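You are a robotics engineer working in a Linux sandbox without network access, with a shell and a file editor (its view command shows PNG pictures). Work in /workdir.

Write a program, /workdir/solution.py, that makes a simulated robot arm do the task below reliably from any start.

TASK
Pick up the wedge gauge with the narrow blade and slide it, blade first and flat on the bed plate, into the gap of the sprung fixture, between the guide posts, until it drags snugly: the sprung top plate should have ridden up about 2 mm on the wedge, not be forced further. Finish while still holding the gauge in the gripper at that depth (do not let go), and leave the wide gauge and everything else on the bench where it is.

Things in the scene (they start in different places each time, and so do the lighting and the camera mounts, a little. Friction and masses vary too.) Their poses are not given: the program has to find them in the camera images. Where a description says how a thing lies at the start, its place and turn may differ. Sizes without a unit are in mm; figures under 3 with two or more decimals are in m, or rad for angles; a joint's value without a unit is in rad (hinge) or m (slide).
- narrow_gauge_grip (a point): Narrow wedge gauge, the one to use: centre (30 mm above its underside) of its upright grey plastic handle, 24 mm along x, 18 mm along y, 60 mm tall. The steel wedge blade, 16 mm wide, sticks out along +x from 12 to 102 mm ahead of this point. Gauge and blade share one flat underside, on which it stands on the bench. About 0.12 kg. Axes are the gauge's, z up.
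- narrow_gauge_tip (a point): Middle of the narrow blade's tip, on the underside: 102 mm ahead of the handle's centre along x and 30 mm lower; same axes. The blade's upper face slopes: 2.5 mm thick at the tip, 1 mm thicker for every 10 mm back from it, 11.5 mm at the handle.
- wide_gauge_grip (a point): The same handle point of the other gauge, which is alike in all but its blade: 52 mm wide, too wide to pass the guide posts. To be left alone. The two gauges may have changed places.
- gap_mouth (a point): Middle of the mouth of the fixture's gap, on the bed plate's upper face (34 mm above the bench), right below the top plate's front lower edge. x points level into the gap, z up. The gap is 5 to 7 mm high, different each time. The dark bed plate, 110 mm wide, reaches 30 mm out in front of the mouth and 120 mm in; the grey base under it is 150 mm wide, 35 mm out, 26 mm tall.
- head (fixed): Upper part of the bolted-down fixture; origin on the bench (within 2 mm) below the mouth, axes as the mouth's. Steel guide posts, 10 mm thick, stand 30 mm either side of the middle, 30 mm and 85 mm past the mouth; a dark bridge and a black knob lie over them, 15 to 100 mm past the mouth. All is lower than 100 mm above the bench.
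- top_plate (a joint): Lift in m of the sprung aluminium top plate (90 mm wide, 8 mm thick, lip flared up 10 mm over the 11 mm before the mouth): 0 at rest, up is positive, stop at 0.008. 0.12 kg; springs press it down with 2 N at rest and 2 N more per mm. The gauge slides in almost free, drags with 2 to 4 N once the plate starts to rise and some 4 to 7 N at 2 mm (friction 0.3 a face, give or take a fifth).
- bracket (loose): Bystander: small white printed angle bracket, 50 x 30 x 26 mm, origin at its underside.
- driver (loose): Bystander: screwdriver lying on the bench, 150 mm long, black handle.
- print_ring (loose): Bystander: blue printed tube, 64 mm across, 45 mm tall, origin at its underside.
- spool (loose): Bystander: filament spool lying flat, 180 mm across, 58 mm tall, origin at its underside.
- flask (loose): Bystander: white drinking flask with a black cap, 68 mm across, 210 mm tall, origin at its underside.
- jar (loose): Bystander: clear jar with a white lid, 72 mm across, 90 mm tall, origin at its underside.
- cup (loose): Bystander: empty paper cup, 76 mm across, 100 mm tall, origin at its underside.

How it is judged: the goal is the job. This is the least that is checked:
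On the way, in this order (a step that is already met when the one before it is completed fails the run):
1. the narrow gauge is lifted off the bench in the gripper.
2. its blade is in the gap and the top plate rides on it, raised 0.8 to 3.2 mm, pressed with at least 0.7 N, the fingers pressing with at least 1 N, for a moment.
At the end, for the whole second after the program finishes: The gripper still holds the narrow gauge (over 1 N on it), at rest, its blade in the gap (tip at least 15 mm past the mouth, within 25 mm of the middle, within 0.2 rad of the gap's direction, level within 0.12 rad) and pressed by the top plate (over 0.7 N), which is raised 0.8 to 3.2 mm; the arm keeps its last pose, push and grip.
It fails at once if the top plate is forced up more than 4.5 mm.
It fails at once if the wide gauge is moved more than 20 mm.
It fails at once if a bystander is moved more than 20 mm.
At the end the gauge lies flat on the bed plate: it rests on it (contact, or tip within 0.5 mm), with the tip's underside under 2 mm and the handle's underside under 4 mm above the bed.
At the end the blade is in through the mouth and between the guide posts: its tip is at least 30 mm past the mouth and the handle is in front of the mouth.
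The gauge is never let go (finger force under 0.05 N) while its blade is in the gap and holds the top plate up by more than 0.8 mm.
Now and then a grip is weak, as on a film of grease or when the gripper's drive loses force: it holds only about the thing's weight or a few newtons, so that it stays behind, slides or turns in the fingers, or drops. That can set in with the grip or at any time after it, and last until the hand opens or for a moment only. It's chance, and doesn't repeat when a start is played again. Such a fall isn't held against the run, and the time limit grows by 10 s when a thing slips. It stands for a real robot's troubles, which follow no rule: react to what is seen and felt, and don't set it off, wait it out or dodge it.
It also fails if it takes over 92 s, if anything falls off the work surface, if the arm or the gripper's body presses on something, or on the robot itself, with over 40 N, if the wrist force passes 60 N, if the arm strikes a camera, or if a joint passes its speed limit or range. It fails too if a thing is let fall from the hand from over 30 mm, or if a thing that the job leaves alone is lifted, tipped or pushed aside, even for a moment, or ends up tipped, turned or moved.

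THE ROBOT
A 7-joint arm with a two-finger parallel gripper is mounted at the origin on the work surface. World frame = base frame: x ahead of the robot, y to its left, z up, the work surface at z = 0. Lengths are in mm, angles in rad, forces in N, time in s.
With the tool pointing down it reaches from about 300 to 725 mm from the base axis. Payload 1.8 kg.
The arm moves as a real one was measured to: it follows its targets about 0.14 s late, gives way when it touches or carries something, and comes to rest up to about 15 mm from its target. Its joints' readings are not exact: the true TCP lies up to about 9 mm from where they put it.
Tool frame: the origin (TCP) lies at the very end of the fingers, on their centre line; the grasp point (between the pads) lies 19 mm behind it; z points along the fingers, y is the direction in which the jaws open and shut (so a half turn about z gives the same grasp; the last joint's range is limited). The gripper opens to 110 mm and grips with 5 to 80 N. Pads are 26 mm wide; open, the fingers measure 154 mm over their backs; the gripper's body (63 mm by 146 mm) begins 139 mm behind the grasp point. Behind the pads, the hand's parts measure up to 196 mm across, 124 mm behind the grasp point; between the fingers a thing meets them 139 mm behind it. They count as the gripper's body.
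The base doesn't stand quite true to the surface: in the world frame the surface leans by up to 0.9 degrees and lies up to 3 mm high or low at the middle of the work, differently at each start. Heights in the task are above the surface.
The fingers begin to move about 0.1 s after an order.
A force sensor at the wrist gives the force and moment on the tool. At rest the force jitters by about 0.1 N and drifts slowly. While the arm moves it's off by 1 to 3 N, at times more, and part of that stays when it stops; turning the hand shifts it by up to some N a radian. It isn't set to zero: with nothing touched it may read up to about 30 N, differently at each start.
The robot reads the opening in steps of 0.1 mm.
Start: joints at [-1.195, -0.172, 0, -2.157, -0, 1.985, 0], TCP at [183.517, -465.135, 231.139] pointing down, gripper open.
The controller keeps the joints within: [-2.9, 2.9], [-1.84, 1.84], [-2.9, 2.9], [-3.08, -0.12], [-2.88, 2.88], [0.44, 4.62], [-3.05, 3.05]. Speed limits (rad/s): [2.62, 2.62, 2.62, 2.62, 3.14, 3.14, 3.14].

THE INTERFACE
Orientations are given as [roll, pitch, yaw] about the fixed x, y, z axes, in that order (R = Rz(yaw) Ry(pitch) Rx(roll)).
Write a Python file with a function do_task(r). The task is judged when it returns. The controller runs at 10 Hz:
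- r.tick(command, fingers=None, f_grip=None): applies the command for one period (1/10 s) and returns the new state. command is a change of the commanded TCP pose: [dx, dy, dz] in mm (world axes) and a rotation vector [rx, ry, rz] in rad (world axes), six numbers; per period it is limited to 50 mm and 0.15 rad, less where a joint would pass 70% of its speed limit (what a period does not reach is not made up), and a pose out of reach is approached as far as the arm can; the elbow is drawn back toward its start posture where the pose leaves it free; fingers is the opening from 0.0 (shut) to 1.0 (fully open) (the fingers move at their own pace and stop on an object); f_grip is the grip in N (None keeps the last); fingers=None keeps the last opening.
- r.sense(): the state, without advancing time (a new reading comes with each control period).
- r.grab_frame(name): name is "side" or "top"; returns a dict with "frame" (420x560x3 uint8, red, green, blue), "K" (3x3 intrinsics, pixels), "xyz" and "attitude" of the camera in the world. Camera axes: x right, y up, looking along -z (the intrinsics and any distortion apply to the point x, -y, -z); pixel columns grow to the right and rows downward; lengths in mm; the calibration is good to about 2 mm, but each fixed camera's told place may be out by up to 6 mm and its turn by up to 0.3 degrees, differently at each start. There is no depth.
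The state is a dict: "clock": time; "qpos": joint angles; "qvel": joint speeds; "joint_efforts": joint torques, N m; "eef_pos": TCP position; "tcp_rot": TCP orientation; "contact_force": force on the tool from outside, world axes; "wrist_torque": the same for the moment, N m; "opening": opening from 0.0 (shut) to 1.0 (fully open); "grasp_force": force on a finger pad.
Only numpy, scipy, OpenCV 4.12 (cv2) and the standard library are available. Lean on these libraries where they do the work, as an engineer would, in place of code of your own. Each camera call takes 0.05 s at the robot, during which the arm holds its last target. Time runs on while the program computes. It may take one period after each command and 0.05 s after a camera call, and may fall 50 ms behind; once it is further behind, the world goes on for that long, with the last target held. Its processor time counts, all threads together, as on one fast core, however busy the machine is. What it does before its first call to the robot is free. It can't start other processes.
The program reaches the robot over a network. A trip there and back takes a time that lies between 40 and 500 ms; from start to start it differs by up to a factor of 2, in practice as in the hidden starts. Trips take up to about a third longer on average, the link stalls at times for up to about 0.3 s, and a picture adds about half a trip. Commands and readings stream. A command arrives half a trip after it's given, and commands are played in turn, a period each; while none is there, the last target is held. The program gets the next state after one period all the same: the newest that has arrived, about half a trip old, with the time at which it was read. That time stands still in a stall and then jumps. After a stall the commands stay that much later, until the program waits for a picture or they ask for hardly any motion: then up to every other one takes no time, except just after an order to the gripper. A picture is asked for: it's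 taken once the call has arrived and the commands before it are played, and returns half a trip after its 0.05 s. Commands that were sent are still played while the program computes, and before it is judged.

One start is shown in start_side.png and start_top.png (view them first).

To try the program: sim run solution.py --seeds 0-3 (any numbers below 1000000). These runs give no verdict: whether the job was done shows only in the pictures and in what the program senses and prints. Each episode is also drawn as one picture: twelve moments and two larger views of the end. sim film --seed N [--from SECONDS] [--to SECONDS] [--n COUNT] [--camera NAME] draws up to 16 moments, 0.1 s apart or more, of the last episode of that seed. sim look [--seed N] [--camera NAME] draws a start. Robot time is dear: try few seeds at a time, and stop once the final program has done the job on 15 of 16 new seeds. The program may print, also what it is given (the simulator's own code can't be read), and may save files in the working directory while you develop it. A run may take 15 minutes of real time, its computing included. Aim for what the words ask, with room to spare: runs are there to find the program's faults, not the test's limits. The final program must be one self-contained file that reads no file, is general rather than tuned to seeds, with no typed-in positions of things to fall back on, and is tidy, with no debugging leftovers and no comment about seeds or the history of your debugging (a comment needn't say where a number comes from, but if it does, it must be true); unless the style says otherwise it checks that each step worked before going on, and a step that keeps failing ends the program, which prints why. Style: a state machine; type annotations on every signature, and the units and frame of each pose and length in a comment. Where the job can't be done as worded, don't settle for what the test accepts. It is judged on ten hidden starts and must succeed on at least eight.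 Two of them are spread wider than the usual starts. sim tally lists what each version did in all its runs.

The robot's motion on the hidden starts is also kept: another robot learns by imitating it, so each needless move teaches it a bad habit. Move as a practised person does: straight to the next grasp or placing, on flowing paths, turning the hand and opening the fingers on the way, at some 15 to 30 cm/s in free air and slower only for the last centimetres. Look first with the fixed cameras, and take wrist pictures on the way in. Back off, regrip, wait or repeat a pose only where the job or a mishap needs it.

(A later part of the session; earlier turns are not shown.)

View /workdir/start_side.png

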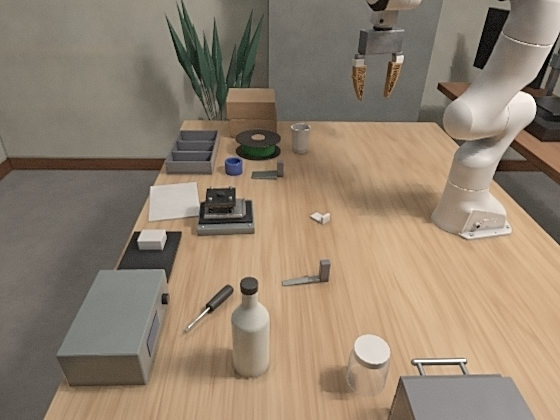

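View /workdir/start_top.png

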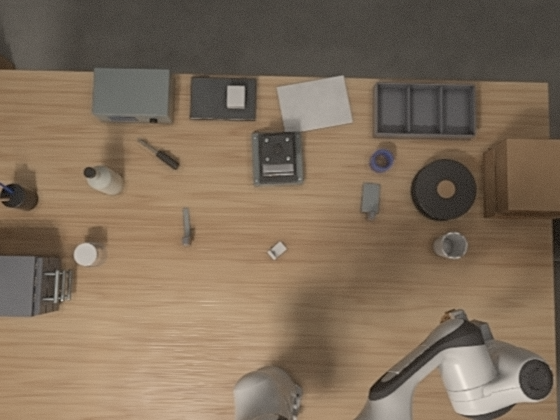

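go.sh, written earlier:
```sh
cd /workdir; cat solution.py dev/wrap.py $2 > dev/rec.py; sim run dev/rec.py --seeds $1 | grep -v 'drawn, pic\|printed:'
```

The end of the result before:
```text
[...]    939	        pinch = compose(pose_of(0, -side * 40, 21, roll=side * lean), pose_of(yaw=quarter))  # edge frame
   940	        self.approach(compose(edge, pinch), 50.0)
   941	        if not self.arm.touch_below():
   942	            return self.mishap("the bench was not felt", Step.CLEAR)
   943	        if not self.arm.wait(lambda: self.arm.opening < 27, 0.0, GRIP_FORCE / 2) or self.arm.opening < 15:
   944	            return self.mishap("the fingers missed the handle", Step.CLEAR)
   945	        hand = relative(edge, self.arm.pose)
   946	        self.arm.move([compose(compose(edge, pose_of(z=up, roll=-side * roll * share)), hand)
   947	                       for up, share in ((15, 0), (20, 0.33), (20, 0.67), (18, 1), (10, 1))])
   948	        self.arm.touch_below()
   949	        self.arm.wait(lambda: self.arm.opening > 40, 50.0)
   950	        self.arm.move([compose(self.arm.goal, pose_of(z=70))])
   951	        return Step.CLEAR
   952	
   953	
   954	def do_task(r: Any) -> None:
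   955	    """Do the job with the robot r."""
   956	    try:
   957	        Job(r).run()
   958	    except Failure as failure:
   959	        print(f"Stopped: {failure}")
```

```bash
cd /workdir && ls -t data/run_* | head -30; cat dev/go.sh dev/wrap.py dev/fault.py dev/f_slide.py dev/pl.py; sim tally | tail -30
```

```text
data/run_77826.pkl
data/run_538232.pkl
data/run_632584.pkl
data/run_288105.pkl
data/run_155361.pkl
data/run_858762.pkl
data/run_385586.pkl
data/run_895283.pkl
data/run_82497.pkl
data/run_118368.pkl
data/run_520208.pkl
data/run_667915.pkl
data/run_414100.pkl
data/run_764329.pkl
data/run_849656.pkl
data/run_440140.pkl
data/run_7729.pkl
data/run_526973.pkl
data/run_x1.pkl
data/run_566548.pkl
data/run_604399.pkl
data/run_292207.pkl
data/run_665486.pkl
data/run_364887.pkl
data/run_425677.pkl
data/run_749286.pkl
data/run_33665.pkl
data/run_3623_-14.pkl
data/run_3501_-21.pkl
data/run_3607_-262.pkl
cd /workdir; cat solution.py dev/wrap.py $2 > dev/rec.py; sim run dev/rec.py --seeds $1 | grep -v 'drawn, pic\|printed:'

import pickle as _pk, time as _tm, sys as _sys
FAULT=None
class _Rec:
    def __init__(s,r): s.r=r; s.log=[]; s.pics=[]; s.notes=[]; s.tag=''; s.job=None; s.f=1.;s.g=None
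    def sense(s): return s.r.sense()
    def tick(s,c,f=None,g=None):
        j=s.job
        if FAULT: st=FAULT(s,c,f,g)
        else: st=s.r.tick(c,f,g)
        s.log.append(dict(tag=s.tag,s=st,goal=j.arm.goals[-1].copy(),lag=j.arm.lag,**{k:np.copy(getattr(j,k,np.zeros(6))) for k in('fixture','held','tare')})); return st
    def grab_frame(s,n):
        p=s.r.grab_frame(n); s.pics.append(p); return p
_sg=sight_gauge
def do_task(r):
    global sight_gauge
    np.set_printoptions(suppress=True)
    q=_Rec(r); j=q.job=Job(q)
    def sg(side,before,guesses,hidden):
        p,c=_sg(side,before,guesses,hidden); print('  clarity %.2f'%c,end=' ')
        q.notes.append((len(q.pics)-1,dict(guess=guesses[min(3,len(guesses)-1)],pose=p,hidden=hidden,pitches=guesses,before=(before.shade,before.warmth)))); return p,c
    sight_gauge=sg
    for st in Step:
        if hasattr(j,st.name.lower()):
            def w(m=getattr(j,st.name.lower()),n=st.name):
                q.tag=n; q.n0=len(q.log); return m()
            setattr(j,st.name.lower(),w)
    try: j.run()
    except Failure as e: print('Stopped:',e)
    finally:
        name='%d'%(_tm.time_ns()//1000%1000000); print('log',name,'lag %.1f'%j.arm.lag,'end',j.inserted.round(3),j.felt.round(1))
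        _pk.dump(dict(log=q.log,pics=q.pics,notes=q.notes),open('/workdir/data/run_%s.pkl'%name,'wb'))

_st=dict(n=None,done=False)
def FAULT(q,c,f,g):
    j=q.job
    if f is not None: q.f=f
    if g is not None: q.g=g
    if _st['n'] is None and TRIG(q,j): _st['n']=0; print('   FAULT on at %.1f'%j.arm.state['clock'])
    if _st['n'] is not None and not _st['done']:
        _st['n']+=1
        if q.f>0.2: _st['done']=True
        elif _st['n']<=DUR:
            s=dict(q.r.tick(c,GAP/110,5.))
            if MASK and s['opening']*110>12: s['grasp_force']=70.
            return s
    s=dict(q.r.tick(c,q.f,q.g))
    if MASK and _st['n'] is not None and _st['n']<DUR+10 and not _st['done'] and s['opening']*110>12: s['grasp_force']=70.
    return s

_st=dict(n=None,done=False)
def FAULT(q,c,f,g):
    j=q.job
    if f is not None: q.f=f
    if g is not None: q.g=g
    if _st['n'] is None and TRIG(q,j): _st['n']=0; print('   FAULT on at %.1f'%j.arm.state['clock'])
    if _st['n'] is not None and not _st['done']:
        _st['n']+=1
        if q.f>0.2: _st['done']=True
        elif _st['n']<=DUR:
            s=dict(q.r.tick(c,GAP/110,5.))
            if MASK and s['opening']*110>12: s['grasp_force']=70.
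            return s
    s=dict(q.r.tick(c,q.f,q.g))
    if MASK and _st['n'] is not None and _st['n']<DUR+10 and not _st['done'] and s['opening']*110>12: s['grasp_force']=70.
    return s
TRIG=lambda q,j:q.tag=='SLIDE' and j.trace.onset is not None
DUR,GAP,MASK=999,17.8,True
import sys,pickle; sys.path.insert(0,'.')
from solution import *
d=pickle.load(open(f'data/run_{sys.argv[1]}.pkl','rb'));tags=sys.argv[2].split(',');k=int(sys.argv[3]) if len(sys.argv)>3 else 1
fm=lambda a,p=1:' '.join(f'{x:6.{p}f}' for x in a)
T0=None
for i,e in enumerate(d['log']):
    s=e['s'];f=e['fixture'];R=turn(f).inv()
    if e['tag'] not in('SLIDE','VERIFY') and (T0 is None or e['tag']=='INSPECT' or np.allclose(np.resize(e['tare'],3),s['contact_force'],atol=.25)): T0=s['wrist_torque']
    if e['tag'] not in tags or i%k: continue
    h=np.r_[s['eef_pos'],(Rotation.from_euler('xyz',s['tcp_rot'])*Arm.FLIP).as_euler('xyz')]
    g=relative(f,compose(h,e['held']))
    print(f"{e['tag'][:5]:5s}{s['clock']:6.2f}",fm(tip_of(g)-[0,0,34]),'|',fm(g[3:]*1000,0),'|',fm(R.apply(e['goal'][:3]-h[:3])),'|',fm(R.apply(s['contact_force']-np.ravel(e['tare'])[:3])),'|',fm(R.apply(s['wrist_torque']-T0)[:2],2),'|%.1f %.0f'%(s['opening']*110,s['grasp_force']))
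versions 1-5: 29 runs
version 6, dev/rec.py: 1 runs, on seeds 8; peak wrist force 6 N, highest fall 0 mm, largest shift of a thing to be left alone 0 mm
version 7, dev/rec.py: 6 runs, on seeds 8-13; peak wrist force 8 N, highest fall 0 mm, largest shift of a thing to be left alone 0 mm
version 8, dev/rec.py: 2 runs, on seeds 14-15; peak wrist force 8 N, highest fall 48 mm, largest shift of a thing to be left alone 0 mm
version 9, dev/rec.py: 1 runs, on seeds 16; peak wrist force 11 N, highest fall 12 mm, largest shift of a thing to be left alone 45 mm
version 10, dev/rec.py: 1 runs, on seeds 11; peak wrist force 7 N, highest fall 0 mm, largest shift of a thing to be left alone 0 mm
version 11, dev/rec.py: 1 runs, on seeds 14; peak wrist force 9 N, highest fall 44 mm, largest shift of a thing to be left alone 0 mm
version 12, dev/rec.py: 1 runs, on seeds 16; peak wrist force 10 N, highest fall 15 mm, largest shift of a thing to be left alone 24 mm
version 13, dev/rec.py: 1 runs, on seeds 11; peak wrist force 6 N, highest fall 1 mm, largest shift of a thing to be left alone 0 mm
version 14, dev/rec.py: 1 runs, on seeds 14; peak wrist force 10 N, highest fall 30 mm, largest shift of a thing to be left alone 0 mm
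version 15, dev/rec.py: 1 runs, on seeds 16; peak wrist force 8 N, highest fall 13 mm, largest shift of a thing to be left alone 0 mm
version 16, dev/rec.py: 2 runs, on seeds 14-15; peak wrist force 20 N, highest fall 48 mm, largest shift of a thing to be left alone 0 mm
version 17, dev/rec.py: 1 runs, on seeds 16; peak wrist force 8 N, highest fall 14 mm, largest shift of a thing to be left alone 0 mm
The program as it stands hasn't run.
```

```bash
cd /workdir && python - <<'E'
import pickle,glob,os
for f in sorted(glob.glob('data/run_*.pkl'),key=os.path.getmtime)[-14:]:
    d=pickle.load(open(f,'rb'))
    L=[e for e in d['log'] if e['tag']=='CARRY']
    print(f,[int(e['s']['grasp_force']) for e in L[:28]])
E
```

```text
data/run_764329.pkl [69, 69, 69, 69, 69, 69, 69, 69, 69, 69, 69, 69, 69, 69, 69, 69, 69, 69, 69, 69, 69, 69, 69, 69, 69, 69, 69, 69]
data/run_414100.pkl [69, 69, 69, 69, 69, 69, 69, 69, 69, 69, 69, 69, 69, 69, 69, 69, 69, 69, 69, 69, 69, 69]
data/run_667915.pkl [69, 69, 69, 69, 69, 69, 69, 69, 69, 69, 69, 69, 69, 69, 69, 4, 0]
data/run_520208.pkl [69, 69, 69, 69, 69, 69, 69, 69, 69, 69, 69, 69, 69, 69, 69, 69, 4, 0, 0]
data/run_118368.pkl [69, 69, 69, 69, 69, 69, 69, 69, 69, 69, 69, 69, 69, 69, 69, 69, 69, 69, 69, 0, 0]
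data/run_82497.pkl [69, 69, 69, 69, 69, 69, 69, 69, 69, 69, 69, 69, 69, 69, 69, 69, 69, 69, 69, 69, 69, 69, 69, 69, 69, 69, 69, 69]
data/run_895283.pkl [69, 69, 69, 69, 69, 69, 69, 69, 69, 69, 69, 69, 69, 69, 69, 4, 0]
data/run_385586.pkl [69, 69, 69, 69, 69, 69, 69, 69, 69, 69, 69, 69, 69, 69, 69, 69, 69, 69, 69, 0, 0]
data/run_858762.pkl [69, 69, 69, 69, 69, 69, 69, 69, 69, 69, 69, 69, 69, 69, 69, 69, 69, 69, 69, 69, 69, 69, 69, 69, 69, 69, 69, 69]
data/run_155361.pkl [69, 69, 69, 69, 69, 69, 69, 69, 69, 69, 69, 69, 69, 69, 69, 4, 0, 0]
data/run_288105.pkl [69, 69, 69, 69, 69, 69, 69, 69, 69, 69, 69, 69, 69, 69, 69, 69, 69, 69, 69, 0, 0]
data/run_632584.pkl [69, 69, 69, 69, 69, 69, 69, 69, 69, 69, 69, 69, 69, 69, 69, 69, 0, 0, 69, 69, 69, 69, 69, 69, 69, 69, 69, 69]
data/run_538232.pkl [69, 69, 69, 69, 69, 69, 69, 69, 69, 69, 69, 69, 69, 69, 69, 4, 4, 0, 69, 3, 3, 3, 3, 3, 3, 3, 3, 3]
data/run_77826.pkl [69, 69, 69, 69, 69, 69, 69, 69, 69, 69, 69, 69, 69, 69, 69, 69, 69, 69, 69, 0, 0, 69, 69, 69, 69, 69, 69, 69]
```

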